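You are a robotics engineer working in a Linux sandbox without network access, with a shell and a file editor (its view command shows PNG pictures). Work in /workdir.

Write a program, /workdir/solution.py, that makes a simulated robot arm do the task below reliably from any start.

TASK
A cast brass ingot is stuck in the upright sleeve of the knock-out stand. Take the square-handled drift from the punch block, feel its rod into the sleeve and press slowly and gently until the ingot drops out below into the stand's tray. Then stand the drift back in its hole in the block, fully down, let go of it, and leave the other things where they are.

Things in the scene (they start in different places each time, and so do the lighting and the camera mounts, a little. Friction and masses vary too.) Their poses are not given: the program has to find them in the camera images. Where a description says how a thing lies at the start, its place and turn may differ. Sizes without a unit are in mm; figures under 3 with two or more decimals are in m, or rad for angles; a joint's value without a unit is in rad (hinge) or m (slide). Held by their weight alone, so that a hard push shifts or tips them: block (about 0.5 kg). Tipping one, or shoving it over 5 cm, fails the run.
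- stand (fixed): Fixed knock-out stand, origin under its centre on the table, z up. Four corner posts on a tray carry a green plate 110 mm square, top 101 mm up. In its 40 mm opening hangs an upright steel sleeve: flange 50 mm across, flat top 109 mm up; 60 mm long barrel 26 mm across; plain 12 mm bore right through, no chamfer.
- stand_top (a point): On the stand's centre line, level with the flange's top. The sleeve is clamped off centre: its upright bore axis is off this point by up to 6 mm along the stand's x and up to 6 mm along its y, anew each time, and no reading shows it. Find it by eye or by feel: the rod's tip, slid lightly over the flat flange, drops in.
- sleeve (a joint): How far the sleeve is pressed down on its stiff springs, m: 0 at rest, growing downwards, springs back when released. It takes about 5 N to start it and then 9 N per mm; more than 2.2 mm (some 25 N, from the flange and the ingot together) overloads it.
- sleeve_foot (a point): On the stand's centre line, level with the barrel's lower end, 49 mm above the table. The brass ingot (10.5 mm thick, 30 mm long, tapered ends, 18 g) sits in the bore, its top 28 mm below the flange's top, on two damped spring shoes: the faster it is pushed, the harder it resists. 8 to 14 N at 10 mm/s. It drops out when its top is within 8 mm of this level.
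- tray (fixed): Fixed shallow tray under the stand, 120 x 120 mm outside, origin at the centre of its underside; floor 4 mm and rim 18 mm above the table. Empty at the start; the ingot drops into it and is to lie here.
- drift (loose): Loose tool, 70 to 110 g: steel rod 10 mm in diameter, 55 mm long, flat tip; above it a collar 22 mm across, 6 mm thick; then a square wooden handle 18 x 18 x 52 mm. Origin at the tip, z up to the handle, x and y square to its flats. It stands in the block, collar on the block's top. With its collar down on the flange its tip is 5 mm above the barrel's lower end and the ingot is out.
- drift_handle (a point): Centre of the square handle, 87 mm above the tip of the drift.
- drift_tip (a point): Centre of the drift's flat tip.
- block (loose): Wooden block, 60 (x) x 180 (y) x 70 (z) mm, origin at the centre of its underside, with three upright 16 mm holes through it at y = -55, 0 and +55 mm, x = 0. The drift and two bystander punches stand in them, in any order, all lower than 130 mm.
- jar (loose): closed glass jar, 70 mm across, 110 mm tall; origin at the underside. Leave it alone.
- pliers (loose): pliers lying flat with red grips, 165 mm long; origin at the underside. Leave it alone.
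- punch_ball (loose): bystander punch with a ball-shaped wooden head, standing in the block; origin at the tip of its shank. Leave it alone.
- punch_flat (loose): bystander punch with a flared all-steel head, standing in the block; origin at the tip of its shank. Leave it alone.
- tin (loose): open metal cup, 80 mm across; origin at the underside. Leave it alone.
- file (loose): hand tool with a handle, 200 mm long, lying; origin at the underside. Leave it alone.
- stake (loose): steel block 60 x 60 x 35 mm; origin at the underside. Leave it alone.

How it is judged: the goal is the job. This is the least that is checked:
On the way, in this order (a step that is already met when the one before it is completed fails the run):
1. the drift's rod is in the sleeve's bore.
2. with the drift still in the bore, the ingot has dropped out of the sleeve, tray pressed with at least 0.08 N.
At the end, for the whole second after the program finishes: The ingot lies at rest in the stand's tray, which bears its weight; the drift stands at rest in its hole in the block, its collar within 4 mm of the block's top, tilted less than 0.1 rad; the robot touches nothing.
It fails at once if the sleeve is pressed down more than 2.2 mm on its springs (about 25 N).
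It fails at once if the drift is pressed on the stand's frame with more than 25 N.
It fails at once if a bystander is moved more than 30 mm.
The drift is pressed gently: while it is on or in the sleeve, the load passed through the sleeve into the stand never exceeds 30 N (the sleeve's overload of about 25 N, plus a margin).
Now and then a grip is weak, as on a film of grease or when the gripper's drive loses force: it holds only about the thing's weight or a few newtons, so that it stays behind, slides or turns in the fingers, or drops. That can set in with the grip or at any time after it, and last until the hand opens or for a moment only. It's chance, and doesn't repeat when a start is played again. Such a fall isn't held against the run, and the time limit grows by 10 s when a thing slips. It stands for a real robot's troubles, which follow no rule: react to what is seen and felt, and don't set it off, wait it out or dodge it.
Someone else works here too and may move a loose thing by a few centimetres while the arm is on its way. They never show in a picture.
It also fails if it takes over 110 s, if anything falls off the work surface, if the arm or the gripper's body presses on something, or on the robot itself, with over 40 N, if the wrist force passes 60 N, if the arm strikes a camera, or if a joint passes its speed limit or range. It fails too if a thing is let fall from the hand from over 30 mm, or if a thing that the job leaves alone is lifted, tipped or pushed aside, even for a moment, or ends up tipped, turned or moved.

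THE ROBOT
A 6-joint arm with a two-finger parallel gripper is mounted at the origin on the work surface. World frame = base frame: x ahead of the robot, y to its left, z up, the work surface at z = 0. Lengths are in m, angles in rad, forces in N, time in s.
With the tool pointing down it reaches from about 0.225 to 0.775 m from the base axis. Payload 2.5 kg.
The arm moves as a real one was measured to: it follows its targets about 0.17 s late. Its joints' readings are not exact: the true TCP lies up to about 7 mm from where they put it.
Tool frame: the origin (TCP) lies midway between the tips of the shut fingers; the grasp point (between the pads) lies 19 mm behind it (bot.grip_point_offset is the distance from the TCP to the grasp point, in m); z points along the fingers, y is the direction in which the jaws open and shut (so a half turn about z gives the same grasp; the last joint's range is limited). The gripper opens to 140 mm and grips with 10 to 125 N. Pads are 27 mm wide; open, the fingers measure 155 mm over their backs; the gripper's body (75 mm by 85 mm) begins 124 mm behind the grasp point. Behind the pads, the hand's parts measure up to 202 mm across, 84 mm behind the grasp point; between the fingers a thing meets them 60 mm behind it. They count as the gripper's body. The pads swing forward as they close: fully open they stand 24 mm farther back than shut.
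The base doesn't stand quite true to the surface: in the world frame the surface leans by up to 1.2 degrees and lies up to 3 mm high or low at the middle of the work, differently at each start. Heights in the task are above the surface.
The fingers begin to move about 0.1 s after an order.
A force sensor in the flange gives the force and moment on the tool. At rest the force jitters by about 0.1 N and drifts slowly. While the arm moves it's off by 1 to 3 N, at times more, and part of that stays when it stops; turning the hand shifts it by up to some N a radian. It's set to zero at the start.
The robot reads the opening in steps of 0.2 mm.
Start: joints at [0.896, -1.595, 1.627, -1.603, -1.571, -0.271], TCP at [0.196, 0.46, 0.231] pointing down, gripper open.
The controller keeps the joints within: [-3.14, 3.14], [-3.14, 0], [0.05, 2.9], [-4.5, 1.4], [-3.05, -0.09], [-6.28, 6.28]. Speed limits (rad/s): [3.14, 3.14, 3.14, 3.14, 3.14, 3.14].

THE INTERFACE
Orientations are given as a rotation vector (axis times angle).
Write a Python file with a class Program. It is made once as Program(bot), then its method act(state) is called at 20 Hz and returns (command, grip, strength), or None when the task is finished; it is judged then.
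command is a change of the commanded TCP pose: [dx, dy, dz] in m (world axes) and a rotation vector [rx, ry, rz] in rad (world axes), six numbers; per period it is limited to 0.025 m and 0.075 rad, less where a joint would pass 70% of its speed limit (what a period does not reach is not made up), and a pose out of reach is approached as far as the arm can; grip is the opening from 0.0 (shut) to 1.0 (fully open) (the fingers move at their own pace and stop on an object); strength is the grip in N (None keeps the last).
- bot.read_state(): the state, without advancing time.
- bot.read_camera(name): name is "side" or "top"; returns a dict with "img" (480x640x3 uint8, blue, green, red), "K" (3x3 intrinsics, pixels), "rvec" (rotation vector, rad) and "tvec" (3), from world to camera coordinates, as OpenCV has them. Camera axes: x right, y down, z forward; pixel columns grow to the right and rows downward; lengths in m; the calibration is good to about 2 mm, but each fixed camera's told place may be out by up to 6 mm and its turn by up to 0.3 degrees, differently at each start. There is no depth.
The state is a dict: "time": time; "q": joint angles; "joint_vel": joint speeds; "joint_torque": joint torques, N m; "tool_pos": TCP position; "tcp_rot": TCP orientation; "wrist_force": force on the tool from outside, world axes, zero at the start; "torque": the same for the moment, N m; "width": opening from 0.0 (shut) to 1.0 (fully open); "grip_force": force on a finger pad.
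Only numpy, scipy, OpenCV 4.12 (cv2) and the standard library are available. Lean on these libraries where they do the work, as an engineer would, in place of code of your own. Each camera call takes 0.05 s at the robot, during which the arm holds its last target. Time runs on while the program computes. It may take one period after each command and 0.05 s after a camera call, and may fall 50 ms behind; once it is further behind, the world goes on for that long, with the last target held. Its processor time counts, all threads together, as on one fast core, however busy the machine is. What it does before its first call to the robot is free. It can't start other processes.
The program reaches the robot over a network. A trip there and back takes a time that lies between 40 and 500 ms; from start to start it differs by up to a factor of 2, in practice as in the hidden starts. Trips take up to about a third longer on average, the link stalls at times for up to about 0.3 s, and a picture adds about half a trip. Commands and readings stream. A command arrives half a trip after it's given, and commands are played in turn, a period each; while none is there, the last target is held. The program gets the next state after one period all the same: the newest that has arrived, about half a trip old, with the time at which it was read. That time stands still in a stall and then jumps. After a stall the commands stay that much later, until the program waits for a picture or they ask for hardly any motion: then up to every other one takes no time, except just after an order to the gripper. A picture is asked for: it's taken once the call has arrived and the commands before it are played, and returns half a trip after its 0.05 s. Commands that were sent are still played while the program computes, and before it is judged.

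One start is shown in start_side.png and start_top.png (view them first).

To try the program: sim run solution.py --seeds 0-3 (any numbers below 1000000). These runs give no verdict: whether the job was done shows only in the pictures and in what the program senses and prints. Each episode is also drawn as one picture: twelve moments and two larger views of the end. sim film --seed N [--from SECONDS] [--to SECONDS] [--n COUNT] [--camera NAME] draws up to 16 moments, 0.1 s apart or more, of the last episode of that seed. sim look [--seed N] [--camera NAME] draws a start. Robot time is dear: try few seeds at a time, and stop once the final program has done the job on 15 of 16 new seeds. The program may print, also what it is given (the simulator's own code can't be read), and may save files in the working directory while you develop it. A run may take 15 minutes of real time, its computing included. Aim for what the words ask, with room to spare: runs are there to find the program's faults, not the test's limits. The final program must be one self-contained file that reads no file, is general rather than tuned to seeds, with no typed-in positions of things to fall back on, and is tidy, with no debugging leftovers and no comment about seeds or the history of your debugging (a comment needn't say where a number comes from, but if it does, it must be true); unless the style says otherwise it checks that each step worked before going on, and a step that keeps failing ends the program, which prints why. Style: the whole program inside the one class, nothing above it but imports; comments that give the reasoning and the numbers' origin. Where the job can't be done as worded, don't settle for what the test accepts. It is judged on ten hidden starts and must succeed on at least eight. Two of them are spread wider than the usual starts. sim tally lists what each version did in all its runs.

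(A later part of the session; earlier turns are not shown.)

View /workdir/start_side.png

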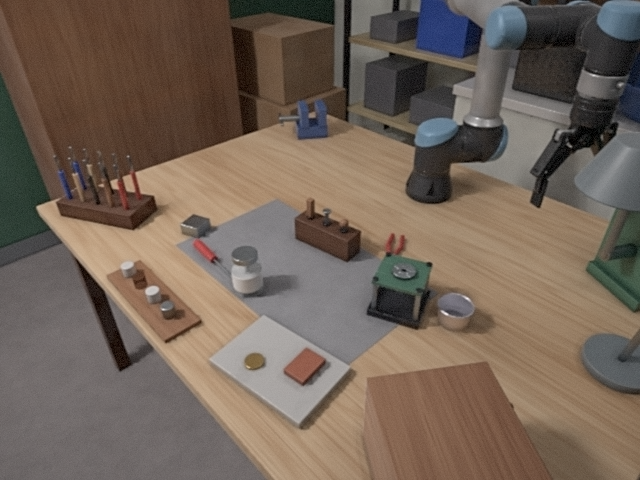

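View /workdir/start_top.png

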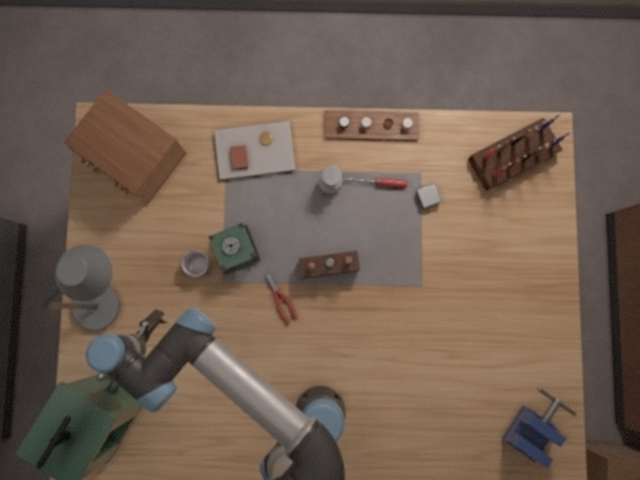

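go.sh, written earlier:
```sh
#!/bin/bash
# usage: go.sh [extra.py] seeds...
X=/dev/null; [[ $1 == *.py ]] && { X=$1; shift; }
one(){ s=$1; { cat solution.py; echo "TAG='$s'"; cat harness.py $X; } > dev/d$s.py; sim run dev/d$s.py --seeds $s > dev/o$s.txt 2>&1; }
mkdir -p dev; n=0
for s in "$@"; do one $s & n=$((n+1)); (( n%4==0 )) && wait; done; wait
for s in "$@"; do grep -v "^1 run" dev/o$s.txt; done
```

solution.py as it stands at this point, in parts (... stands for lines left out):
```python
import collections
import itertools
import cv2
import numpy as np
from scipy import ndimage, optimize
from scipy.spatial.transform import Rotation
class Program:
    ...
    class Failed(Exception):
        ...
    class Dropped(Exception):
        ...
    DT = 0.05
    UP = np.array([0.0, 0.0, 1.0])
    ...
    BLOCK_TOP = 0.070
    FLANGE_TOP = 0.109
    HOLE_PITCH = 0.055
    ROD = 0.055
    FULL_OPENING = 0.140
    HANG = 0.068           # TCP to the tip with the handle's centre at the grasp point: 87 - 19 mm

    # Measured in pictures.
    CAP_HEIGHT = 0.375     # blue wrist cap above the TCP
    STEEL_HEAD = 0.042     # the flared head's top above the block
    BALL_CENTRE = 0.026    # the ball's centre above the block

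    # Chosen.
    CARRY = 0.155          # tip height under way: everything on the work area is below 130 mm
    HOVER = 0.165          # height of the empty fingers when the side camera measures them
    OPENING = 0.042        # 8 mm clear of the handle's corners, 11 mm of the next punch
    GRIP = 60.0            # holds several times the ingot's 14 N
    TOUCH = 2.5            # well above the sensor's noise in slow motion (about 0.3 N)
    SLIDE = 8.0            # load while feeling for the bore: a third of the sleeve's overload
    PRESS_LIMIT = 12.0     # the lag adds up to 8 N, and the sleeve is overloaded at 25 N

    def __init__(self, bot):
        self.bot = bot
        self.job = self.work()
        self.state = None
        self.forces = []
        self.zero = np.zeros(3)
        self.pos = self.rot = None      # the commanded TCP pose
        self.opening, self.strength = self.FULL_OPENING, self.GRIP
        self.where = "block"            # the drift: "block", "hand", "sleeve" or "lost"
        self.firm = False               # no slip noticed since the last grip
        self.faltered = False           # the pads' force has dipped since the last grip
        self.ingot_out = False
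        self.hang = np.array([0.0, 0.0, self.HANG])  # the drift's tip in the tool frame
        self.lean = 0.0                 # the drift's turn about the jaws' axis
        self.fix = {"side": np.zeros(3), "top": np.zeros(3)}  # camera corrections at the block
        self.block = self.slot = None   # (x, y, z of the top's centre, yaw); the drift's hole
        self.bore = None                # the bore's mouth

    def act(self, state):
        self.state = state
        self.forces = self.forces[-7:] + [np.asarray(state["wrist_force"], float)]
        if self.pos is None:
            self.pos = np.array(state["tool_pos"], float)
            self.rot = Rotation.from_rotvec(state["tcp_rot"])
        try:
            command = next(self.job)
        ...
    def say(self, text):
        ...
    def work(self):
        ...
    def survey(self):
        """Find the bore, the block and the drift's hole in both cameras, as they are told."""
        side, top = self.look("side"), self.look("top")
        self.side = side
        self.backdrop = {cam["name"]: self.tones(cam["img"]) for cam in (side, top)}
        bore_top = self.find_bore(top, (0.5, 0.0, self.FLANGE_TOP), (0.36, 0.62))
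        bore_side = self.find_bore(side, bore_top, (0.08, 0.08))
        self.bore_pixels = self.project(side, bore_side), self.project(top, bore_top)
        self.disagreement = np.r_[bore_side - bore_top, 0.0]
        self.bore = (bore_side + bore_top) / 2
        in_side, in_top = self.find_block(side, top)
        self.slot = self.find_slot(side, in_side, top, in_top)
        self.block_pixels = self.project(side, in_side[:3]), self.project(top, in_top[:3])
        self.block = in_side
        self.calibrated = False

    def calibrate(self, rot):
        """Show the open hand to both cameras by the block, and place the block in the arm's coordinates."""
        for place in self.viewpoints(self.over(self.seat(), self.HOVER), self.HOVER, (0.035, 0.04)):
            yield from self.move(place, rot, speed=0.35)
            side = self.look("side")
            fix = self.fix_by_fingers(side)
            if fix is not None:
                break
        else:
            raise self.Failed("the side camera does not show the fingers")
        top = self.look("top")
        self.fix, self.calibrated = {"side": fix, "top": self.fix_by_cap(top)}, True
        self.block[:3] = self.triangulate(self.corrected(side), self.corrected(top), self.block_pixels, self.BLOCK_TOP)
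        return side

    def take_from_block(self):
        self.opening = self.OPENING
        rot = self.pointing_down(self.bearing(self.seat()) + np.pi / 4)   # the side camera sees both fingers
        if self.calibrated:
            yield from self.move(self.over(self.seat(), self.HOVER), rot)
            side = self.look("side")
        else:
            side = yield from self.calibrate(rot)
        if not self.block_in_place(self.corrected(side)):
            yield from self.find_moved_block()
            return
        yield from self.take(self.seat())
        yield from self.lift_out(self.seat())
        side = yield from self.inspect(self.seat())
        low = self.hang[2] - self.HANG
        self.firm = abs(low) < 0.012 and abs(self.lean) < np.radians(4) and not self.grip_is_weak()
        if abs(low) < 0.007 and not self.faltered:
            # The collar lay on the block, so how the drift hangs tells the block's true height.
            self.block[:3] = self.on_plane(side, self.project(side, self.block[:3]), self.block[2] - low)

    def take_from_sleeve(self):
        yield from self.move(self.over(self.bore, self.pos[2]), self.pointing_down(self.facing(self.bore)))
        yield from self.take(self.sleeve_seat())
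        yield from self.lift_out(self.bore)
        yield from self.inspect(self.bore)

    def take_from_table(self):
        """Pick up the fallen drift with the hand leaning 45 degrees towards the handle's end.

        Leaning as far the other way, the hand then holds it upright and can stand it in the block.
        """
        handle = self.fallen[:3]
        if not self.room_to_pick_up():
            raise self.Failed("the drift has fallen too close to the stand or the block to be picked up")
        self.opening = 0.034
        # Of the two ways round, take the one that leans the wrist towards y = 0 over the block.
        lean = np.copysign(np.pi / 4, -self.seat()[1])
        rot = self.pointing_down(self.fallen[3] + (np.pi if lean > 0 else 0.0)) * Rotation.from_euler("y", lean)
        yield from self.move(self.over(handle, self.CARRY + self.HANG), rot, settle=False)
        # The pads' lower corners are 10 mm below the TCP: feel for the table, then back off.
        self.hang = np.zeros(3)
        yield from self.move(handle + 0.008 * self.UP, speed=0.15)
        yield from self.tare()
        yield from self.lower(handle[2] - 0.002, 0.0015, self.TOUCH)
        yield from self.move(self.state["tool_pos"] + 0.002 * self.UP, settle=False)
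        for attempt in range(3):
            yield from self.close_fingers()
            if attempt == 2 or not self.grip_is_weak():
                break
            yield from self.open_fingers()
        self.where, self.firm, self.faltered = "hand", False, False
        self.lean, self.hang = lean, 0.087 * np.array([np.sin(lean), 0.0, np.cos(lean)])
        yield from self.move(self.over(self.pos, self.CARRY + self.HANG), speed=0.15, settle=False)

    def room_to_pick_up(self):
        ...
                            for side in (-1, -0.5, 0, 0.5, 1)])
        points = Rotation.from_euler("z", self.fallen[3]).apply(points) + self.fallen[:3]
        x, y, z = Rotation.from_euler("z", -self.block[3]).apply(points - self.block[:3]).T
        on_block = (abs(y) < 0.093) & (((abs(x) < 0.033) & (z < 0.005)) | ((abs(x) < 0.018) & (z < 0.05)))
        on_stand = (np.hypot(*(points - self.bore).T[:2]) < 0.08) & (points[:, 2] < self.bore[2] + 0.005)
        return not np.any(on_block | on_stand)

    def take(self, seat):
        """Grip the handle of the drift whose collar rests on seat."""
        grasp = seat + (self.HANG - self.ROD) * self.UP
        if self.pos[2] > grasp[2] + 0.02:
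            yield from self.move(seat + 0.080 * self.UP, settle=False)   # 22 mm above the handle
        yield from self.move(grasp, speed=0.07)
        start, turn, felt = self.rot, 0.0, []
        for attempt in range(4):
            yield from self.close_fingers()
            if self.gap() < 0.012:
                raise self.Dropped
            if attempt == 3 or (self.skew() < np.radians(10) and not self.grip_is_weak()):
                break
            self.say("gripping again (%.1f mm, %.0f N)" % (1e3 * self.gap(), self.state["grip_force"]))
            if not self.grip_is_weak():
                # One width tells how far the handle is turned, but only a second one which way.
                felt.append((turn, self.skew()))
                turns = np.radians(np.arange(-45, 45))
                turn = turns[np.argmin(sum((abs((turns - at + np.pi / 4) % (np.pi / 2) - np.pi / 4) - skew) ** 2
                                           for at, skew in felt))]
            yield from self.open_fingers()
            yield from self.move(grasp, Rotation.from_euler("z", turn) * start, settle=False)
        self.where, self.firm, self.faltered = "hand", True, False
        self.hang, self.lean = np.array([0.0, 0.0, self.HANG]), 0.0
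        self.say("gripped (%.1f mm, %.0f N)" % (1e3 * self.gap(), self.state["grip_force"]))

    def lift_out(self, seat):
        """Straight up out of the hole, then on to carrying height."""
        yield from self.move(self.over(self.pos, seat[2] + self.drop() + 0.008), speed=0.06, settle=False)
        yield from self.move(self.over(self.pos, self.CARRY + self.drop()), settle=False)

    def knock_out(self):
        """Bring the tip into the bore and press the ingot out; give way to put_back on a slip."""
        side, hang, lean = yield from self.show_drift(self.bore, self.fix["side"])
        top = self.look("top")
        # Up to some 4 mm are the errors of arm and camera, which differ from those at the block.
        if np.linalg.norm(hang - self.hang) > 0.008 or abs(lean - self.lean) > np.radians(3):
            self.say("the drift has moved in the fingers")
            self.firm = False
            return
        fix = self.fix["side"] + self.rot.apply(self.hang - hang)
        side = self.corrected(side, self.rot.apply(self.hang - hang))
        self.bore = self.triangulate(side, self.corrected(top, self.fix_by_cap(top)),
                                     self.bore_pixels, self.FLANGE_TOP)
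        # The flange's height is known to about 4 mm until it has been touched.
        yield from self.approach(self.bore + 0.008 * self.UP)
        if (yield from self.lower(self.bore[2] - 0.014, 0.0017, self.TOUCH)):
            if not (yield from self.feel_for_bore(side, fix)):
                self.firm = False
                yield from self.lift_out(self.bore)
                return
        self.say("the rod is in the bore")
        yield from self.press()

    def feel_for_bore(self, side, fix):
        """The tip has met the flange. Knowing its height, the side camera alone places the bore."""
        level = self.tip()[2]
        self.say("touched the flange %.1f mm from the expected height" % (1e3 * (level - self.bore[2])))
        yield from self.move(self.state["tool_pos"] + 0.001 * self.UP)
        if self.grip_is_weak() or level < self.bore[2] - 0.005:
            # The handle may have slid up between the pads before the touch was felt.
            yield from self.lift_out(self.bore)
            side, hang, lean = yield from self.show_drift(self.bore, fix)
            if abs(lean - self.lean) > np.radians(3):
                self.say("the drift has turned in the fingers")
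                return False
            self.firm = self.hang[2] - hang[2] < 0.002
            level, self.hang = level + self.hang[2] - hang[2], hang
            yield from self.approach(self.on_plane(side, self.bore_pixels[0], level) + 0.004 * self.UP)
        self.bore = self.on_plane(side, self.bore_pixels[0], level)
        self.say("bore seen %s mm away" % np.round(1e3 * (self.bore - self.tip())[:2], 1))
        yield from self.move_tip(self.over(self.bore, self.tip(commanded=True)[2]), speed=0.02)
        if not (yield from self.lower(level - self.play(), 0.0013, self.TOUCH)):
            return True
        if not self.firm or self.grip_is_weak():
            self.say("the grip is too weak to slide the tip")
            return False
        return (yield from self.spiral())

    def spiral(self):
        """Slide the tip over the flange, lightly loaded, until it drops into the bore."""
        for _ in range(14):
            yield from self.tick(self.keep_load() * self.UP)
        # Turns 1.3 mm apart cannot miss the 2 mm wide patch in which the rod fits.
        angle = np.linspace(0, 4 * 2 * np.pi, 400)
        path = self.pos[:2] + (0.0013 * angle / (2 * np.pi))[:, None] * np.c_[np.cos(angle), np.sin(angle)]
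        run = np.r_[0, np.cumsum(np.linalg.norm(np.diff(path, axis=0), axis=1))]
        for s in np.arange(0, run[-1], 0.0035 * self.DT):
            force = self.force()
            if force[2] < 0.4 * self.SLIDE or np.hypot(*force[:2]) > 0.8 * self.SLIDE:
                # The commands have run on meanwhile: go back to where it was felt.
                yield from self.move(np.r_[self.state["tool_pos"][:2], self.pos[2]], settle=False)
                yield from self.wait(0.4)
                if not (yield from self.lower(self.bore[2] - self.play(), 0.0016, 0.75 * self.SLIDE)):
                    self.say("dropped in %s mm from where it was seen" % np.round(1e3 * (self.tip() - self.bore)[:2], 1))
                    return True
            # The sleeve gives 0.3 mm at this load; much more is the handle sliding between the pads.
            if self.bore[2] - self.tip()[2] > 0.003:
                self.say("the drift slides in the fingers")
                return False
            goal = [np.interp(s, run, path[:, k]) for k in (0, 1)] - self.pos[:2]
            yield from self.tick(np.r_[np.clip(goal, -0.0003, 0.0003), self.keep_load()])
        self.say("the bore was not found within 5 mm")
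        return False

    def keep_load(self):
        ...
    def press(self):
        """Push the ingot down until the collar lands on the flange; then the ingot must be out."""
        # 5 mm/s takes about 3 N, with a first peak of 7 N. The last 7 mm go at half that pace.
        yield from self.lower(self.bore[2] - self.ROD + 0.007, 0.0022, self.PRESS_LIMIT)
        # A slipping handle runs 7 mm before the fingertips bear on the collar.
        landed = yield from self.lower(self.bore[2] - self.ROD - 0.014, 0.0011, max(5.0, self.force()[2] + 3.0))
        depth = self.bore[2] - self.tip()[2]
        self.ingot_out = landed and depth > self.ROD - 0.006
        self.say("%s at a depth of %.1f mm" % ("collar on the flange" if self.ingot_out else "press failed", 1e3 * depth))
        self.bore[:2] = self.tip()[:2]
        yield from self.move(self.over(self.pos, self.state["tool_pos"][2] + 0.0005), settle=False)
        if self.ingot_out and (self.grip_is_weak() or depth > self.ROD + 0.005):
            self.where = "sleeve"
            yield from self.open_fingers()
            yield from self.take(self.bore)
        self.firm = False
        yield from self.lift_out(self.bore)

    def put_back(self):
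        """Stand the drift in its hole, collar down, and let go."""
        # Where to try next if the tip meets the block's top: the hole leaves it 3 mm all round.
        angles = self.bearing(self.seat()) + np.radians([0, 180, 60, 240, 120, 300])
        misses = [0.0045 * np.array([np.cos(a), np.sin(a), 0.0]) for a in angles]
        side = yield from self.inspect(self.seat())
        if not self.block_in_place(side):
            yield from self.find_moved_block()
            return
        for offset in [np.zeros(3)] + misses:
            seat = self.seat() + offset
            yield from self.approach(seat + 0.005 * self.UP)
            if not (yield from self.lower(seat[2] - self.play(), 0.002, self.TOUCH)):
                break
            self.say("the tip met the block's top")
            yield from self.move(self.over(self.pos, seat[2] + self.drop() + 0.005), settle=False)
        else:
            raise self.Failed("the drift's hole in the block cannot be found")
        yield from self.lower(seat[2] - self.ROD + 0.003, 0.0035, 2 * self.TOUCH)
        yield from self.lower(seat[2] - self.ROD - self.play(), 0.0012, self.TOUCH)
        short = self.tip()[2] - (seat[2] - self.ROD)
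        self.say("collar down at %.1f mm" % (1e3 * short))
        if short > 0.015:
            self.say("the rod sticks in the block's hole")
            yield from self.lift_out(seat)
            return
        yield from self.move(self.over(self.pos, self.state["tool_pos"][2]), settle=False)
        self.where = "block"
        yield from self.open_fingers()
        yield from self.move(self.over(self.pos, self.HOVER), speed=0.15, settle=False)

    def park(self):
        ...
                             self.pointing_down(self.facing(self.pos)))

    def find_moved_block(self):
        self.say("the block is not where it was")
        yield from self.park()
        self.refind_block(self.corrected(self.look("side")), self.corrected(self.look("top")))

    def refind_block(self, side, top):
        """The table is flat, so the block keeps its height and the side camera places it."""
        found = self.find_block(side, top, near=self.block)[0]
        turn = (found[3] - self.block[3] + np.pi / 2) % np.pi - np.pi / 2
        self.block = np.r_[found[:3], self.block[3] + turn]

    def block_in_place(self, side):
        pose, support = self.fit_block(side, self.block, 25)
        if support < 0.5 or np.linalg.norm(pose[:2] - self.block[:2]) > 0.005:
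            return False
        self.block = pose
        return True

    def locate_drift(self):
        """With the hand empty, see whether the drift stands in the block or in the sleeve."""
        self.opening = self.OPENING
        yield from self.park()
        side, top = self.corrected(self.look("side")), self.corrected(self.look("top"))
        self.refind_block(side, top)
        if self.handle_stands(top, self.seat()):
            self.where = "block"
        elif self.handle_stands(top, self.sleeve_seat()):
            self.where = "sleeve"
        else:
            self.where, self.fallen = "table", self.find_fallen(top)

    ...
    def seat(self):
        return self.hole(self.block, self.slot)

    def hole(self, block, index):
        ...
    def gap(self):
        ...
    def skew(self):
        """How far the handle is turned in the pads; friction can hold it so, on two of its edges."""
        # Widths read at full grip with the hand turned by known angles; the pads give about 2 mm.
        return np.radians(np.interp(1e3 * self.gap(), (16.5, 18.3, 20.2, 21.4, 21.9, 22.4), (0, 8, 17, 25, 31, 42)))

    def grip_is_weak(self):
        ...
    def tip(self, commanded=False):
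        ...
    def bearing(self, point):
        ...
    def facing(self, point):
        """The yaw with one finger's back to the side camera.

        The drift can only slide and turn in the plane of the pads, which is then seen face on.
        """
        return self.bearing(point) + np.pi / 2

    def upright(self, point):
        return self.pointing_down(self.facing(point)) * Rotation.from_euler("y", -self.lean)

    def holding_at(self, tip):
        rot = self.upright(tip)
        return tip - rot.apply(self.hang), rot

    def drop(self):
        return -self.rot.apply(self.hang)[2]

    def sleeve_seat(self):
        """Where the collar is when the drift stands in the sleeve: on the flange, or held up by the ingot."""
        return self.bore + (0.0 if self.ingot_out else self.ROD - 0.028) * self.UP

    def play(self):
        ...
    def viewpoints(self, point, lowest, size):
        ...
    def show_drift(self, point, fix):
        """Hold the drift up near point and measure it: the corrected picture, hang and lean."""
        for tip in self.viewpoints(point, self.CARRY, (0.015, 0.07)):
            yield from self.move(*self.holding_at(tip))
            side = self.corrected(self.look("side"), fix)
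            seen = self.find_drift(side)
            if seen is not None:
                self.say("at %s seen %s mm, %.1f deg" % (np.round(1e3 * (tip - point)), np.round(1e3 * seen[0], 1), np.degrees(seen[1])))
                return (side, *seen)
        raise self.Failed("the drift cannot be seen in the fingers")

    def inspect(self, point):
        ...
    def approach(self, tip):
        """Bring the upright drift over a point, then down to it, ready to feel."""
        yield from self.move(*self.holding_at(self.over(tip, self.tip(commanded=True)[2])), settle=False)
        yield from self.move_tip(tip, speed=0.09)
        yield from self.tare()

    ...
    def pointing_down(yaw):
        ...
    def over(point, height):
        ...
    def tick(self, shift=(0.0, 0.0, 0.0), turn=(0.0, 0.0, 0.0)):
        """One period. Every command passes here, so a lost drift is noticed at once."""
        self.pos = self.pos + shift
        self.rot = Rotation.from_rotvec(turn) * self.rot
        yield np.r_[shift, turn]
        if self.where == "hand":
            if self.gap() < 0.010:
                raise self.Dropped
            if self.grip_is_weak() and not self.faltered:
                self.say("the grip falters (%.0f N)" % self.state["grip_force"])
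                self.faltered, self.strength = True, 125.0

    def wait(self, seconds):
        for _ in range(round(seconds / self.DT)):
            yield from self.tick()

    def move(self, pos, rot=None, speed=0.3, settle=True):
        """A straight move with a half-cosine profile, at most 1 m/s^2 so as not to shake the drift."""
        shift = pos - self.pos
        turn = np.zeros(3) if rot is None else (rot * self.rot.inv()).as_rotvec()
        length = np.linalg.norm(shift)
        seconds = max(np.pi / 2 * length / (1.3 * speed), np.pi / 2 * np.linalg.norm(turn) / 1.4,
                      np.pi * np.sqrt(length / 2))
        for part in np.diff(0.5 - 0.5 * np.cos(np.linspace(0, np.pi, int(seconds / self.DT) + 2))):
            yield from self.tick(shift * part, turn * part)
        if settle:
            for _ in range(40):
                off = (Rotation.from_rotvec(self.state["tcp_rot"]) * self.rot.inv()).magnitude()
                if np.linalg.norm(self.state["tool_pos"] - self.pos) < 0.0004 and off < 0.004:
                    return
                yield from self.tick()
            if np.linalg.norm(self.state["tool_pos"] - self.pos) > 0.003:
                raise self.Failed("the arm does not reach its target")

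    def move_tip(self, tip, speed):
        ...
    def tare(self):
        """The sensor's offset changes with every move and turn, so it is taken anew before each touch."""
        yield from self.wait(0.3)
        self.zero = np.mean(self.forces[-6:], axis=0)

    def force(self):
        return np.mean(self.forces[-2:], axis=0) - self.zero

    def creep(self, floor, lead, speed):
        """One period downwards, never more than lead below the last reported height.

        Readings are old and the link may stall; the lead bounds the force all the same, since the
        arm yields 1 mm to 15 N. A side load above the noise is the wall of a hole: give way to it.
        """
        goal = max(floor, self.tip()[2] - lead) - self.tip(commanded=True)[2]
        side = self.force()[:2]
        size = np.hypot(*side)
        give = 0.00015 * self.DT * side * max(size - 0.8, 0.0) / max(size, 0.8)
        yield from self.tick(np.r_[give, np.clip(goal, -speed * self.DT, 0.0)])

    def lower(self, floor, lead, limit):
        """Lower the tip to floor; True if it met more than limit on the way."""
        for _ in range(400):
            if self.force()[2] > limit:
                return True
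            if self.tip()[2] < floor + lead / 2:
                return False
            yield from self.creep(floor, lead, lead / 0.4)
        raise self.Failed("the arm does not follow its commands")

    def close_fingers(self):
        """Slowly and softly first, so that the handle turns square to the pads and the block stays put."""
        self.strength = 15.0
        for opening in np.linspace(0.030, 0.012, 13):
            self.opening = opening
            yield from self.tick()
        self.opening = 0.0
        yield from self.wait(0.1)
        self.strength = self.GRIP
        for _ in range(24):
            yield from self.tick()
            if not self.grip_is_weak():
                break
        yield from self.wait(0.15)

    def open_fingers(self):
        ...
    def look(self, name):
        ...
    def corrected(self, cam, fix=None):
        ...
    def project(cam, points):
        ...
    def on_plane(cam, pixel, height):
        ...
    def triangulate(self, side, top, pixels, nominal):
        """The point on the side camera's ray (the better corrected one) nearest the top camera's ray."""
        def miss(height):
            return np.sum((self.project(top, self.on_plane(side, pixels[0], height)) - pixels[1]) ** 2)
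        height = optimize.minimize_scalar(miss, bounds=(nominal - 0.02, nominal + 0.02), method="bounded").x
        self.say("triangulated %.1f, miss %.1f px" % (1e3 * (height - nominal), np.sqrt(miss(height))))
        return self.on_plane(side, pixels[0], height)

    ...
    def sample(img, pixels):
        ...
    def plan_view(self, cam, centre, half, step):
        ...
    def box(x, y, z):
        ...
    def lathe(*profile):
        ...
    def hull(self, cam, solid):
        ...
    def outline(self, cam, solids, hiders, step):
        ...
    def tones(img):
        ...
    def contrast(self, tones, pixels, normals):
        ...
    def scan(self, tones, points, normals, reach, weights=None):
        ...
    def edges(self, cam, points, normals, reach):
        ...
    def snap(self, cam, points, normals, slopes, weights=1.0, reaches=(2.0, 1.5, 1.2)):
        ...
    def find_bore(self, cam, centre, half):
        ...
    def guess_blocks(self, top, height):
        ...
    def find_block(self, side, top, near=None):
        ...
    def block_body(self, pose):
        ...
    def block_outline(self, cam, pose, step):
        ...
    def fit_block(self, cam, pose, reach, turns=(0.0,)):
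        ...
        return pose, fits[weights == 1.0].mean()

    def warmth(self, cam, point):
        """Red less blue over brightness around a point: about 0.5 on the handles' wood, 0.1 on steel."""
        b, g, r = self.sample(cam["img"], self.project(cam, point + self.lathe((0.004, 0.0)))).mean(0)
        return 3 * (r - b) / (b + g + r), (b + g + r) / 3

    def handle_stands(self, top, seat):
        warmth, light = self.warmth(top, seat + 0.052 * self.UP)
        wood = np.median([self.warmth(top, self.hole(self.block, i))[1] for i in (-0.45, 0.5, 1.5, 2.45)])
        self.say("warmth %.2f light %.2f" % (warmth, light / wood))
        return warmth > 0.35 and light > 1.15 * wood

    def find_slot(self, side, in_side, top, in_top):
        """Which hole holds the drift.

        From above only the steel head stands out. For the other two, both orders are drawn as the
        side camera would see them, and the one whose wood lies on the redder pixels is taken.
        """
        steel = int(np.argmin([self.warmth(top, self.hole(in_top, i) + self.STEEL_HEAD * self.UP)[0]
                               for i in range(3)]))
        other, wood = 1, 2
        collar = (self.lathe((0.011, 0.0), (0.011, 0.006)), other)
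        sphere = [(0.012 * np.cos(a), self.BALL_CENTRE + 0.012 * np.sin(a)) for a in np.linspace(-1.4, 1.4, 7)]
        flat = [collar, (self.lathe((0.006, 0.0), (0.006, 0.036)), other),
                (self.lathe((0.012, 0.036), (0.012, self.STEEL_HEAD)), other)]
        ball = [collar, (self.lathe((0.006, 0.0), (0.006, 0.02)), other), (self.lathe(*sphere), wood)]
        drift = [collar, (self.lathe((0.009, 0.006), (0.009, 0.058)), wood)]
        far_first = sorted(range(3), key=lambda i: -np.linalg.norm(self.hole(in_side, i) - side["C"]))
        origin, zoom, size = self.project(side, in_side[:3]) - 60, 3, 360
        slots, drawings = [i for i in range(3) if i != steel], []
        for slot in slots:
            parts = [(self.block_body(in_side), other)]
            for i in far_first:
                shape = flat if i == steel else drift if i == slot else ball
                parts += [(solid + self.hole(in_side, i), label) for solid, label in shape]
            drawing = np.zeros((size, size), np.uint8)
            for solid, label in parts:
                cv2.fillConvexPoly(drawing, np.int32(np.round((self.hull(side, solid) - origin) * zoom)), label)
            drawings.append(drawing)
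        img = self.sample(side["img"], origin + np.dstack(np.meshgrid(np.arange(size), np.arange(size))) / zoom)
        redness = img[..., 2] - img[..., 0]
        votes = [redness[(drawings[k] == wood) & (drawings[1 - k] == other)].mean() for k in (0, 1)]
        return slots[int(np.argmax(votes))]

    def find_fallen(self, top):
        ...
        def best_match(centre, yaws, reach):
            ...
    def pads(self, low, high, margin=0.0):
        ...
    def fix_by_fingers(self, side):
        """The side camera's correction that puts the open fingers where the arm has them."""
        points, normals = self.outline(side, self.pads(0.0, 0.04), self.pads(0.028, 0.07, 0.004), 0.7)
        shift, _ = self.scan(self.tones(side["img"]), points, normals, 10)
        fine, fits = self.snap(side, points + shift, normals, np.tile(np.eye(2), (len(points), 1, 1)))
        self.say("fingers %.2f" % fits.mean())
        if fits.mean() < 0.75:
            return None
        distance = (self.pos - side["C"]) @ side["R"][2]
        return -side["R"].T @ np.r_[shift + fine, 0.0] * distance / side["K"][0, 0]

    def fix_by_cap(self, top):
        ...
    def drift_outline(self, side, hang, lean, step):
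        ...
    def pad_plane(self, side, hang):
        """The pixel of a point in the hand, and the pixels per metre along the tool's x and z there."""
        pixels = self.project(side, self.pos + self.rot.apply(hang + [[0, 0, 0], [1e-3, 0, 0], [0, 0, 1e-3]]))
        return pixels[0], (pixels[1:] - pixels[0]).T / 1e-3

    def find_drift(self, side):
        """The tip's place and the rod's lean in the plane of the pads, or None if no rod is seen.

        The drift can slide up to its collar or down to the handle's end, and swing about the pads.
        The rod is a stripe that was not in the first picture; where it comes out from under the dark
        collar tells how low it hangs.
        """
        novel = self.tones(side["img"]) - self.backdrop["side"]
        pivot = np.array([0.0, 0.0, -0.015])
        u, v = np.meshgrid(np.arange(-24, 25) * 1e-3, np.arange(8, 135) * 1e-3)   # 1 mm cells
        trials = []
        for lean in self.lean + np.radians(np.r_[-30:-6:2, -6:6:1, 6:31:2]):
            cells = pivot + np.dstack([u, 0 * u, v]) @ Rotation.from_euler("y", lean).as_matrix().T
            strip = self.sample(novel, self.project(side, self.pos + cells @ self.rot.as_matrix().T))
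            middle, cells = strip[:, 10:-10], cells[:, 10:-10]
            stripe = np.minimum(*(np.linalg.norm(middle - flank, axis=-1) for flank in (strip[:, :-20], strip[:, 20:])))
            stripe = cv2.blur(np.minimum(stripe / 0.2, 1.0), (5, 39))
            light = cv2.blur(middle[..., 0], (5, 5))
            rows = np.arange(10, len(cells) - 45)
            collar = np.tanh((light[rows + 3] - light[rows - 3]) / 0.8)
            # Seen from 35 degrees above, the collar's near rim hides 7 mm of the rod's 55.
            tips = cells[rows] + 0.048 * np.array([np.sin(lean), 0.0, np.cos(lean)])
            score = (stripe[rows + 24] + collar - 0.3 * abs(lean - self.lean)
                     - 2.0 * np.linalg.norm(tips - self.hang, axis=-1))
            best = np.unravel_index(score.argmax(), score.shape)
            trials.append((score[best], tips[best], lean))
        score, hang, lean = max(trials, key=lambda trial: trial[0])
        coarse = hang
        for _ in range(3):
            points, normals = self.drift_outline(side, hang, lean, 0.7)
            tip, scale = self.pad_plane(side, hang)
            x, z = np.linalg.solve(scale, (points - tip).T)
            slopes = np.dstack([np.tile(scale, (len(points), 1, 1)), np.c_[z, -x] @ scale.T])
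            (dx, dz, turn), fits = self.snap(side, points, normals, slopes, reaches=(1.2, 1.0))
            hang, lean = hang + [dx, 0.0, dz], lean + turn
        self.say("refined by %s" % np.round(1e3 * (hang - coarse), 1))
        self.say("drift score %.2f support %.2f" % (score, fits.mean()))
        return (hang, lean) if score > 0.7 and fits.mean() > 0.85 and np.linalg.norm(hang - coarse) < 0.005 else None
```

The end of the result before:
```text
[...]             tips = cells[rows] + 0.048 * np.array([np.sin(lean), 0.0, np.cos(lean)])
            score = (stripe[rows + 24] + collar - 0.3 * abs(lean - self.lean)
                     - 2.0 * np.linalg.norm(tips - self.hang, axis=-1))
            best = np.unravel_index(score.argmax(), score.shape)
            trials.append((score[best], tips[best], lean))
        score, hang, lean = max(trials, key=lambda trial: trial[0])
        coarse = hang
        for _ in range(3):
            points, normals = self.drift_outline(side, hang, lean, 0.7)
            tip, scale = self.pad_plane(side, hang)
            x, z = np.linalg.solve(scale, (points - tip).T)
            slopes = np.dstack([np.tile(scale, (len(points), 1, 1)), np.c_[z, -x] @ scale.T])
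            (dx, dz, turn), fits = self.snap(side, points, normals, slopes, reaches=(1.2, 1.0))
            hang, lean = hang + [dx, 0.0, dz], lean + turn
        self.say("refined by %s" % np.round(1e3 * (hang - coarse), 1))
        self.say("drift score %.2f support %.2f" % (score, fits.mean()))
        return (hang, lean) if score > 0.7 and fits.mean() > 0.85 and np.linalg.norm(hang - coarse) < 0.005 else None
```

```bash
cd /workdir; cp solution.py keep/v4.py; python3 - <<'E'
import re
s=open('solution.py').read()
def sub(a,b,new):
    global s
    i=s.index(a);j=s.index(b,i);s=s[:i]+new+s[j:]
def rep(a,b):
    global s
    assert a in s,a
    s=s.replace(a,b)
for key in ('"triangulated','"warmth','"fallen','"fingers %','"refined by','"drift score','"at %s seen','"bore seen','"dropped in'):
    s,n=re.subn(r' *self\.say\('+re.escape(key)+r'.*\n','',s);assert n==1,key
rep("tip height under way: everything on the work area is below 130 mm","tip height under way: punches, jar and stand are all below 130 mm")
rep("height of the empty fingers when the side camera measures them","least height of the empty fingers under way")
sub("        self.bot = bot","    def act",'''        self.bot = bot
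        self.job = self.work()
        self.state = None
        self.forces = []                # the last few wrist readings
        self.zero = np.zeros(3)
        self.pos = self.rot = None      # the commanded TCP pose
        self.opening, self.strength = self.FULL_OPENING, self.GRIP

        self.where = "block"            # the drift: "block", "hand", "sleeve", "table" or "lost"
        self.ingot_out = False
        self.firm = False               # the grip is fit for pressing
        self.faltered = False           # the pads' force has dipped since the last grip
        self.hang = np.array([0.0, 0.0, self.HANG])   # the drift's tip in the tool frame
        self.lean = 0.0                 # the drift's turn about the jaws' axis

        self.side = self.backdrop = None    # the first side picture; the tones of both first pictures
        self.disagreement = None            # the side camera's idea of a pose less the top camera's
        self.fix = {"side": np.zeros(3), "top": np.zeros(3)}   # camera corrections at the block
        self.calibrated = False
        self.bore = self.bore_pixels = None     # the bore's mouth; where each camera first saw it
        self.block = self.block_pixels = None   # x, y, z of the top's centre and yaw; likewise
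        self.slots = None                       # the drift's hole and the ball punch's
        self.fallen = None                      # x, y, z of the lying drift's handle, and its yaw

''')
rep("        self.calibrated = False\n\n    def calibrate","\n    def calibrate")
rep("self.slot = self.find_slot(","self.slots = self.find_slots(");rep("def find_slot(","def find_slots(");rep("self.hole(self.block, self.slot)","self.hole(self.block, self.slots[0])")
rep('"""Which hole holds the drift.','"""The drift\'s hole and the ball punch\'s.');rep("return slots[int(np.argmax(votes))]","return slots if votes[0] > votes[1] else slots[::-1]")
rep("        self.block[:3] = self.triangulate(self.corrected(side), self.corrected(top), self.block_pixels, self.BLOCK_TOP)","        self.block[:3] = self.triangulate(self.corrected(side), self.corrected(top),\n                                          self.block_pixels, self.BLOCK_TOP)")
rep('''    def take_from_block(self):
''','''    def take_from_block(self):
        """Look once more, as the block may have been moved; grip the drift, lift it and see how it hangs."""
''')
rep('''        yield from self.take(self.seat())
''','''        if not (yield from self.take(self.seat())):
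            self.say("that is not the square handle: trying the other wooden head")
            self.slots.reverse()
            return
''')
sub("    def take_from_sleeve","    def take_from_table",'''    def take_from_sleeve(self):
        yield from self.move(self.over(self.bore, self.pos[2]), self.pointing_down(self.facing(self.bore)))
        if (yield from self.take(self.sleeve_seat())):
            yield from self.lift_out(self.bore)
            if not self.ingot_out:
                yield from self.inspect(self.bore)

''')
sub("    def take(self, seat)","    def knock_out",'''    def take(self, seat):
        """Grip the handle of the drift whose collar rests on seat; False if it has no flats to be found."""
        grasp = seat + (self.HANG - self.ROD) * self.UP
        if self.pos[2] > grasp[2] + 0.04:
            yield from self.move(seat + 0.080 * self.UP, settle=False)   # 22 mm above the handle
        yield from self.move(grasp, speed=0.09)
        start, turn, felt = self.rot, 0.0, []
        for tries_left in range(4, -1, -1):
            yield from self.close_fingers()
            if self.gap() < 0.012:
                raise self.Dropped
            # Square and strong is best; at the last try a slant will do, but not the ball's 24 mm.
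            weak = self.grip_is_weak()
            if self.skew() < np.radians(10 if tries_left else 25) and not (weak and tries_left):
                self.where, self.firm, self.faltered = "hand", True, False
                self.hang, self.lean = np.array([0.0, 0.0, self.HANG]), 0.0
                self.say("gripped the drift")
                return True
            self.say("%s grip (%.1f mm, %.0f N): opening again"
                     % ("weak" if weak else "slanted", 1e3 * self.gap(), self.state["grip_force"]))
            if not weak:
                # One width tells how far the handle is turned, but only a second one which way.
                felt.append((turn, self.skew()))
                turns = np.radians(np.arange(-45, 45))
                turn = turns[np.argmin(sum((abs((turns - at + np.pi / 4) % (np.pi / 2) - np.pi / 4) - skew) ** 2
                                           for at, skew in felt))]
            yield from self.open_fingers()
            yield from self.move(grasp, Rotation.from_euler("z", turn) * start, settle=False)
        yield from self.move(self.over(self.pos, seat[2] + 0.095), settle=False)
        return False

    def lift_out(self, seat):
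        """Straight up out of the hole, then on to carrying height."""
        yield from self.move(self.over(self.pos, seat[2] + self.reach() + 0.008), speed=0.08, settle=False)
        yield from self.move(self.over(self.pos, self.carry_height() + self.reach()), settle=False)

''')
rep("self.drop()","self.reach()")
rep('''    def drop(self):
        return -self.rot.apply(self.hang)[2]
''','''    def reach(self):
        """How far the tip is below the TCP."""
        return -self.rot.apply(self.hang)[2]

    def carry_height(self):
        """After a falter the drift may hang lower than it was last seen to."""
        return self.CARRY + (0.03 if self.faltered else 0.0)
''')
rep("self.viewpoints(point, self.CARRY, (0.015","self.viewpoints(point, self.carry_height(), (0.015")
rep('''        self.say("touched the flange %.1f mm from the expected height" % (1e3 * (level - self.bore[2])))
''','''        self.say("the tip is on the flange")
''')
rep('''            if abs(lean - self.lean) > np.radians(3):
                self.say("the drift has turned in the fingers")
                return False
            self.firm = self.hang[2] - hang[2] < 0.002
            level, self.hang = level + self.hang[2] - hang[2], hang
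''','''            slid = self.hang[2] - hang[2]
            self.firm, self.hang, level = slid < 0.002, hang, level + slid
            if abs(lean - self.lean) > np.radians(3) or abs(level - self.bore[2]) > 0.007:
                self.say("the touch does not agree with the picture")
                return False
''')
rep("level) + 0.004 * self.UP)","level) + 0.007 * self.UP)")
rep('''"""Slide the tip over the flange, lightly loaded, until it drops into the bore."""''','''"""Slide the tip over the flange, lightly loaded, at 3.5 mm/s until it drops into the bore."""''')
sub("        # 5 mm/s takes about 3 N","    def put_back",'''        held = self.gap()
        # At this 5 mm/s it was felt to take about 3 N, after a first peak of 7 N.
        yield from self.lower(self.bore[2] - self.ROD + 0.007, 0.0022, self.PRESS_LIMIT)
        # The last 7 mm go at half that pace, and on for as far as the handle may have slid.
        landed = yield from self.lower(self.bore[2] - self.ROD - self.play() - 0.004, 0.0011,
                                       max(5.0, self.force()[2] + 3.0))
        depth = self.bore[2] - self.tip()[2]
        overrun = self.gap() > held + 0.003   # the pads have ridden over the 22 mm collar
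        self.ingot_out = landed and not overrun and depth > self.ROD - 0.006
        self.say("%s, %.1f mm deep" % ("collar on the flange" if self.ingot_out else "press cut short", 1e3 * depth))
        self.bore[:2] = self.tip()[:2]
        self.firm = False
        yield from self.move(self.over(self.pos, self.state["tool_pos"][2] + 0.0005), settle=False)
        if overrun or (self.ingot_out and (self.grip_is_weak() or depth > self.ROD + 0.005)):
            self.say("the grip has slipped: renewing it while the sleeve holds the drift")
            self.where = "sleeve"
            yield from self.open_fingers()
        else:
            yield from self.lift_out(self.bore)

''')
rep('''        self.say("collar down at %.1f mm" % (1e3 * short))
''','')
rep('''        self.where = "block"
        yield from self.open_fingers()
''','''        self.say("collar on the block, %.1f mm from the expected height" % (1e3 * short))
        self.where = "block"
        yield from self.open_fingers()
''')
rep("see whether the drift stands in the block or in the sleeve.","see whether the drift stands in the block or the sleeve, or lies on the table.")
rep("# Widths read at full grip with the hand turned by known angles; the pads give about 2 mm.","# Worked out from widths read with the hand turned in known steps; the pads give 2 to 3 mm.")
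rep('''        """The yaw with one finger's back''','''        """The yaw with one finger's back''')
# speeds are peak speeds
rep("def move(self, pos, rot=None, speed=0.3, settle=True):","def move(self, pos, rot=None, speed=0.39, settle=True):")
sub('        """A straight move with a half','        for part in np.diff','''        """A straight move with a half-cosine profile that peaks at speed.

        It keeps below the controller's 1.5 rad/s for the hand and 2.2 rad/s for a joint, so that no
        command is cut short, and below 1 m/s^2, so as not to shake the drift.
        """
        shift = pos - self.pos
        turn = np.zeros(3) if rot is None else (rot * self.rot.inv()).as_rotvec()
        length, angle = np.linalg.norm(shift), np.linalg.norm(turn)
        seconds = np.pi / 2 * max(length / speed, angle / 1.4, (angle + length / 0.35) / 2.0, np.sqrt(2 * length))
''')
rep("speed=0.35)","speed=0.45)");rep("speed=0.15","speed=0.2");rep("self.move_tip(tip, speed=0.09)","self.move_tip(tip, speed=0.12)")
sub("    def creep(","    def close_fingers",'''    def lower(self, floor, lead, limit):
        """Lower the tip to floor; True if it meets more than limit on the way.

        The command is never more than lead below the last reported height. Readings are old and the
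        link may stall, but that bounds the force all the same, since the arm was measured to yield
        1 mm to 15 N. With about 0.45 s from command to reading, the lead also sets the pace.
        """
        for _ in range(400):
            force = self.force()
            if force[2] > limit:
                return True
            if self.tip()[2] < floor + lead / 2:
                return False
            down = max(floor, self.tip()[2] - lead) - self.tip(commanded=True)[2]
            # A side load above the noise is the wall of a hole: give way at 0.15 mm/s per N.
            size = np.hypot(*force[:2])
            aside = 0.00015 * self.DT * force[:2] * max(size - 0.8, 0.0) / max(size, 0.8)
            yield from self.tick(np.r_[aside, np.clip(down, -lead / 0.4 * self.DT, 0.0)])
        raise self.Failed("the arm does not follow its commands")

''')
rep('''                self.faltered, self.strength = True, 125.0''','''                self.faltered, self.strength = True, 125.0   # squeeze with all there is''')
rep("        pixels = self.project(side, self.pos + self.rot.apply(hang + [[0, 0, 0], [1e-3, 0, 0], [0, 0, 1e-3]]))","        steps = np.array([[0, 0, 0], [1e-3, 0, 0], [0, 0, 1e-3]])\n        pixels = self.project(side, self.pos + self.rot.apply(hang + steps))")
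rep("            stripe = np.minimum(*(np.linalg.norm(middle - flank, axis=-1) for flank in (strip[:, :-20], strip[:, 20:])))","            stripe = np.minimum(np.linalg.norm(middle - strip[:, :-20], axis=-1),\n                                np.linalg.norm(middle - strip[:, 20:], axis=-1))")
rep("        return (hang, lean) if score > 0.7 and fits.mean() > 0.85 and np.linalg.norm(hang - coarse) < 0.005 else None","        sure = score > 0.7 and fits.mean() > 0.85 and np.linalg.norm(hang - coarse) < 0.005\n        return (hang, lean) if sure else None")
rep("        lean = np.copysign(np.pi / 4, -self.seat()[1])","        lean = np.copysign(np.pi / 4, -self.seat()[1])")
rep('''    def handle_stands(self, top, seat):
''','''    def handle_stands(self, top, seat):
        """Whether wood lighter than the block's shows above seat."""
''')
rep('''    def block_in_place(self, side):
''','''    def block_in_place(self, side):
        """Fit the block anew, searching 25 pixels (over 50 mm) around; False if it has been moved."""
''')
rep('''        """The side camera's correction that puts the open fingers where the arm has them."""''','''        """The side camera's correction that puts the open fingers where the arm has them; None if unsure."""''')
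open('solution.py','w').write(s)
E
awk 'length>120{print FILENAME": "FNR}' solution.py; python3 -m pyflakes solution.py 2>&1|head; wc -l solution.py
cat > x_inj.py <<'E'

class Program(Program):
    done=set()
    def once(s,k):
        if k in s.done:return False
        s.done.add(k);return True
    def block_in_place(s,side):
        # a stale belief stands in for a moved block, before the pick and before the return
        if TAG=='15' and s.once('moved'+s.where): s.block=s.block+([.02,.025,0,.15] if s.where=='block' else [0,-.03,0,0])
        return Base.block_in_place(s,side)
    def survey(s):
        Base.survey(s)
        if TAG=='16': s.slots.reverse()
    def lift_out(s,seat):
        if TAG=='17' and s.once('left%d'%s.ingot_out):   # drift left behind in block, later in sleeve
            w=s.where;s.where='x';s.opening=.03
            yield from s.wait(.7)
            yield from s.move(s.pos+[0,0,.052],speed=.08);s.opening=0;s.where=w
            yield from s.wait(1.5)
        yield from Base.lift_out(s,seat)
    def grip_is_weak(s):
        if TAG=='18' and s.where=='hand' and s.bore is not None and 'renewed' not in s.done and np.linalg.norm(s.tip()[:2]-s.bore[:2])<.01 and s.tip()[2]<s.bore[2]+.005: return True
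        if s.where=='sleeve':s.done.add('renewed')
        return Base.grip_is_weak(s)
    def approach(s,tip):
        if TAG=='18' and s.once('off'):tip=tip+[.004,0,0]
        yield from Base.approach(s,tip)
E
./go.sh x_inj.py 15 16 17 18 | grep -v printed
```

```text
1024 solution.py
seed 15: ran (68.44 s, 0.41 s of it while the program computed)
  peaks (forces smoothed over 0.04 s; joint_speed as a share of its limit): {'wrist_N': 13.33, 'joint_speed': 0.5}
      4.2 s  the block is not where it was
     13.7 s  gripped the drift
     23.9 s  the tip is on the flange
     29.6 s  the rod is in the bore
     40.0 s  collar on the flange, 54.2 mm deep
     44.1 s  the block is not where it was
     62.7 s  collar on the block, -0.3 mm from the expected height
     66.2 s  done: the ingot is out and the drift stands in its hole
seed 15 drawn, picture: /workdir/pics/film_54_15.png
seed 16: ran (89.29 s, 0.16 s of it while the program computed)
  peaks (forces smoothed over 0.04 s; joint_speed as a share of its limit): {'wrist_N': 16.39, 'joint_speed': 0.43}
      6.0 s  slanted grip (19.3 mm, 58 N): opening again
      7.8 s  slanted grip (19.3 mm, 58 N): opening again
      9.6 s  slanted grip (19.3 mm, 58 N): opening again
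     11.6 s  slanted grip (19.3 mm, 58 N): opening again
     13.6 s  gripped the drift
     23.4 s  the tip is on the flange
     42.4 s  the rod is in the bore
     52.6 s  collar on the flange, 50.0 mm deep
     61.1 s  the rod sticks in the block's hole
     67.5 s  the rod sticks in the block's hole
     74.0 s  the rod sticks in the block's hole
     80.4 s  the rod sticks in the block's hole
     86.9 s  the rod sticks in the block's hole
    Stopped: put_back keeps failing
seed 16 drawn, picture: /workdir/pics/film_53_16.png
seed 17: ran (50.85 s, 0.45 s of it while the program computed)
  peaks (forces smoothed over 0.04 s; joint_speed as a share of its limit): {'wrist_N': 12.23, 'joint_speed': 0.49}
      7.1 s  gripped the drift
      9.3 s  the grip falters (0 N)
      9.7 s  the drift is not in the fingers
     17.8 s  gripped the drift
     19.9 s  the grip falters (41 N)
     27.6 s  the tip is on the flange
     33.6 s  the rod is in the bore
     43.6 s  collar on the flange, 54.4 mm deep
     46.2 s  the drift is not in the fingers
    Stopped: the drift has fallen and cannot be seen lying on the table
seed 17 drawn, picture: /workdir/pics/film_52_17.png
seed 18: stopped at 110.01 s: out of time (110.01 s, 0.14 s of it while the program computed)
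  peaks (forces smoothed over 0.04 s; joint_speed as a share of its limit): {'wrist_N': 10.9, 'joint_speed': 0.41}
      6.7 s  gripped the drift
     15.3 s  the grip falters (58 N)
     16.9 s  the tip is on the flange
     23.9 s  the grip is too weak to slide the tip
     39.2 s  collar on the block, 0.1 mm from the expected height
     44.7 s  slanted grip (21.4 mm, 58 N): opening again
     46.7 s  slanted grip (21.9 mm, 58 N): opening again
     49.2 s  gripped the drift
     58.4 s  the grip falters (59 N)
     60.0 s  the tip is on the flange
     67.1 s  the grip is too weak to slide the tip
     82.2 s  collar on the block, 0.4 mm from the expected height
     87.9 s  slanted grip (22.2 mm, 58 N): opening again
     91.1 s  weak grip (17.8 mm, 7 N): opening again
     92.6 s  gripped the drift
    101.9 s  the grip falters (59 N)
    103.4 s  the tip is on the flange
seed 18 drawn, picture: /workdir/pics/film_51_18.png
```

```bash
cd /workdir; python3 - <<'E'
import pickle,numpy as np,cv2
from solution import Program
log,pics=pickle.load(open('caps/last_17.pk','rb'));k=pics[-1];p=Program(None);p.fix=k['fix'];p.block=k['block']
top=p.corrected(dict(k['cam'],img=np.float32(k['cam']['img'])))
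print(p.warmth(top,k['bore']+[0,0,.052]),[p.warmth(top,p.hole(p.block,i)) for i in (-.45,.5,1.5,2.45)])
q=p.project(top,k['bore']+[0,0,.052]);c=q.astype(int)-40
im=np.uint8(np.clip(1.5*cv2.resize(top['img'][c[1]:c[1]+80,c[0]:c[0]+80],None,fx=8,fy=8,interpolation=cv2.INTER_CUBIC),0,255));cv2.circle(im,tuple(((q-c+.5)*8).astype(int)),10,(255,0,0));cv2.imwrite('pics/z0.png',im)
E
```

View /workdir/pics/z0.png

```text
(np.float32(0.28212723), np.float32(100.74704)) [(np.float32(0.36469966), np.float32(67.800995)), (np.float32(0.44401258), np.float32(62.540466)), (np.float32(0.4238755), np.float32(68.10851)), (np.float32(0.4053012), np.float32(70.911995))]
```

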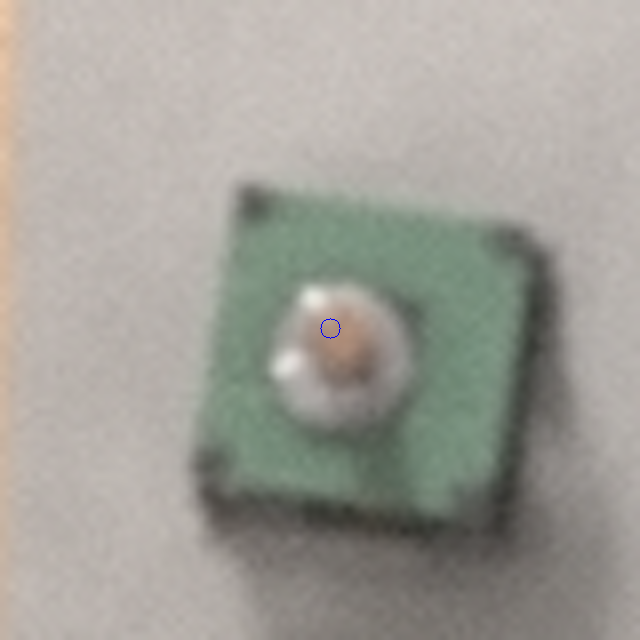

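```bash
cd /workdir; python3 - <<'E'
s=open('solution.py').read()
def sub(a,b,new):
    global s
    i=s.index(a);j=s.index(b,i);s=s[:i]+new+s[j:]
def rep(a,b):
    global s
    assert a in s,a
    s=s.replace(a,b)
sub("    def refind_block","    def block_in_place",'''    def refind_block(self, side, top):
        """The table is flat, so the block keeps its height and the side camera places it.

        Returns the pose as the top camera has it.
        """
        in_side, in_top = self.find_block(side, top, near=self.block)
        yaw = self.block[3] + (in_side[3] - self.block[3] + np.pi / 2) % np.pi - np.pi / 2
        self.block = np.r_[in_side[:3], yaw]
        return np.r_[in_top[:3], yaw]

''')
sub("        self.refind_block(side, top)\n        if self.handle","            self.where = \"sleeve\"",'''        block = self.refind_block(side, top)
        sleeve = self.over(self.on_plane(top, self.bore_pixels[1], self.bore[2]), self.sleeve_seat()[2])
        if self.handle_stands(top, self.hole(block, self.slots[0]), block):
            self.where = "block"
        elif self.handle_stands(top, sleeve, block):
''')
rep("def handle_stands(self, top, seat):","def handle_stands(self, top, seat, block):");rep("self.warmth(top, self.hole(self.block, i))[1]","self.warmth(top, self.hole(block, i))[1]");rep("warmth > 0.35 and light","warmth > 0.28 and light")
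rep('''            # Square and strong is best; at the last try a slant will do, but not the ball's 24 mm.
''','''            # Square and strong is best; at the last try a slant will do.
''')
rep('''            yield from self.open_fingers()
            yield from self.move(grasp, Rotation''','''            yield from self.open_fingers()
            if len(felt) >= 3 and np.ptp([skew for _, skew in felt]) < np.radians(2):
                break   # as wide whichever way it is gripped: it is round
            yield from self.move(grasp, Rotation''')
sub("        yield from self.move_tip(self.over(self.bore, self.tip(commanded","    def spiral",'''        # Sliding would turn the drift in a weak grip, so then the tip is dabbed around the spot instead.
        for offset in self.ring(self.bore, 0.0017):
            yield from self.move_tip(self.over(self.bore + offset, self.tip(commanded=True)[2]), speed=0.02)
            if not (yield from self.lower(level - self.play(), 0.0013, self.TOUCH)):
                return True
            if self.firm and not self.grip_is_weak():
                return (yield from self.spiral())
            yield from self.move(self.state["tool_pos"] + 0.001 * self.UP, settle=False)
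        self.say("the bore was not found with this weak grip")
        return False

    def ring(self, point, radius):
        """No offset, then six around it: first along the side camera's line of sight, where it errs most."""
        angles = self.bearing(point) + np.radians([180, 0, 120, 240, 60, 300])
        return np.vstack([np.zeros(3), radius * np.c_[np.cos(angles), np.sin(angles), np.zeros(6)]])

''')
sub("        # Where to try next if the tip meets","        side = yield from self.inspect(self.seat())\n        if not self.block_in_place(side)","")
rep("        for offset in [np.zeros(3)] + misses:\n","        # The hole leaves the rod 3 mm all round, so tries 4.5 mm apart leave no gaps.\n        for offset in self.ring(self.seat(), 0.0045):\n")
rep("self.pointing_down(self.bearing(self.seat()) + np.pi / 4)   # the side camera sees both fingers","self.pointing_down(self.bearing(self.seat()) + self.pick_turn)")
rep('''        self.lean = 0.0                 # the drift's turn about the jaws' axis
''','''        self.lean = 0.0                 # the drift's turn about the jaws' axis
        self.pick_turn = np.pi / 4      # hand's yaw from the side camera's bearing: it sees both fingers
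''')
rep('''        self.where = "block"
        yield from self.open_fingers()
''','''        self.where, self.pick_turn = "block", np.pi / 2   # the handle stays square to the hand as it is now
        yield from self.open_fingers()
''')
open('solution.py','w').write(s)
E
sed -i "s/if TAG=='18' and s.where=='hand'/if TAG=='18' and s.where=='hand'/" x_inj.py; ./go.sh x_inj.py 16 17 18 | grep -v printed
```

```text
seed 16: ran (64.51 s, 0.3 s of it while the program computed)
  peaks (forces smoothed over 0.04 s; joint_speed as a share of its limit): {'wrist_N': 14.47, 'joint_speed': 0.41}
      5.9 s  slanted grip (19.3 mm, 58 N): opening again
      7.7 s  slanted grip (19.3 mm, 58 N): opening again
      9.5 s  slanted grip (19.3 mm, 58 N): opening again
     10.7 s  that is not the square handle: trying the other wooden head
     15.2 s  gripped the drift
     24.6 s  the tip is on the flange
     33.0 s  the rod is in the bore
     43.5 s  collar on the flange, 54.4 mm deep
     59.2 s  collar on the block, 0.4 mm from the expected height
     62.4 s  done: the ingot is out and the drift stands in its hole
seed 16 drawn, picture: /workdir/pics/film_56_16.png
seed 17: ran (73.43 s, 0.46 s of it while the program computed)
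  peaks (forces smoothed over 0.04 s; joint_speed as a share of its limit): {'wrist_N': 12.67, 'joint_speed': 0.49}
      7.1 s  gripped the drift
      9.4 s  the grip falters (0 N)
      9.7 s  the drift is not in the fingers
     17.8 s  gripped the drift
     27.2 s  the tip is on the flange
     31.9 s  the rod is in the bore
     42.4 s  collar on the flange, 54.2 mm deep
     44.7 s  the grip falters (0 N)
     45.1 s  the drift is not in the fingers
     53.0 s  gripped the drift
     68.1 s  collar on the block, 0.6 mm from the expected height
     71.3 s  done: the ingot is out and the drift stands in its hole
seed 17 drawn, picture: /workdir/pics/film_57_17.png
seed 18: ran (64.43 s, 0.22 s of it while the program computed)
  peaks (forces smoothed over 0.04 s; joint_speed as a share of its limit): {'wrist_N': 9.83, 'joint_speed': 0.37}
      6.6 s  gripped the drift
     15.2 s  the grip falters (58 N)
     16.7 s  the tip is on the flange
     30.6 s  the rod is in the bore
     40.8 s  collar on the flange, 54.8 mm deep
     40.9 s  the grip has slipped: renewing it while the sleeve holds the drift
     42.9 s  gripped the drift
     44.5 s  the grip falters (18 N)
     59.0 s  collar on the block, 0.6 mm from the expected height
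     62.4 s  done: the ingot is out and the drift stands in its hole
seed 18 drawn, picture: /workdir/pics/film_55_18.png
```

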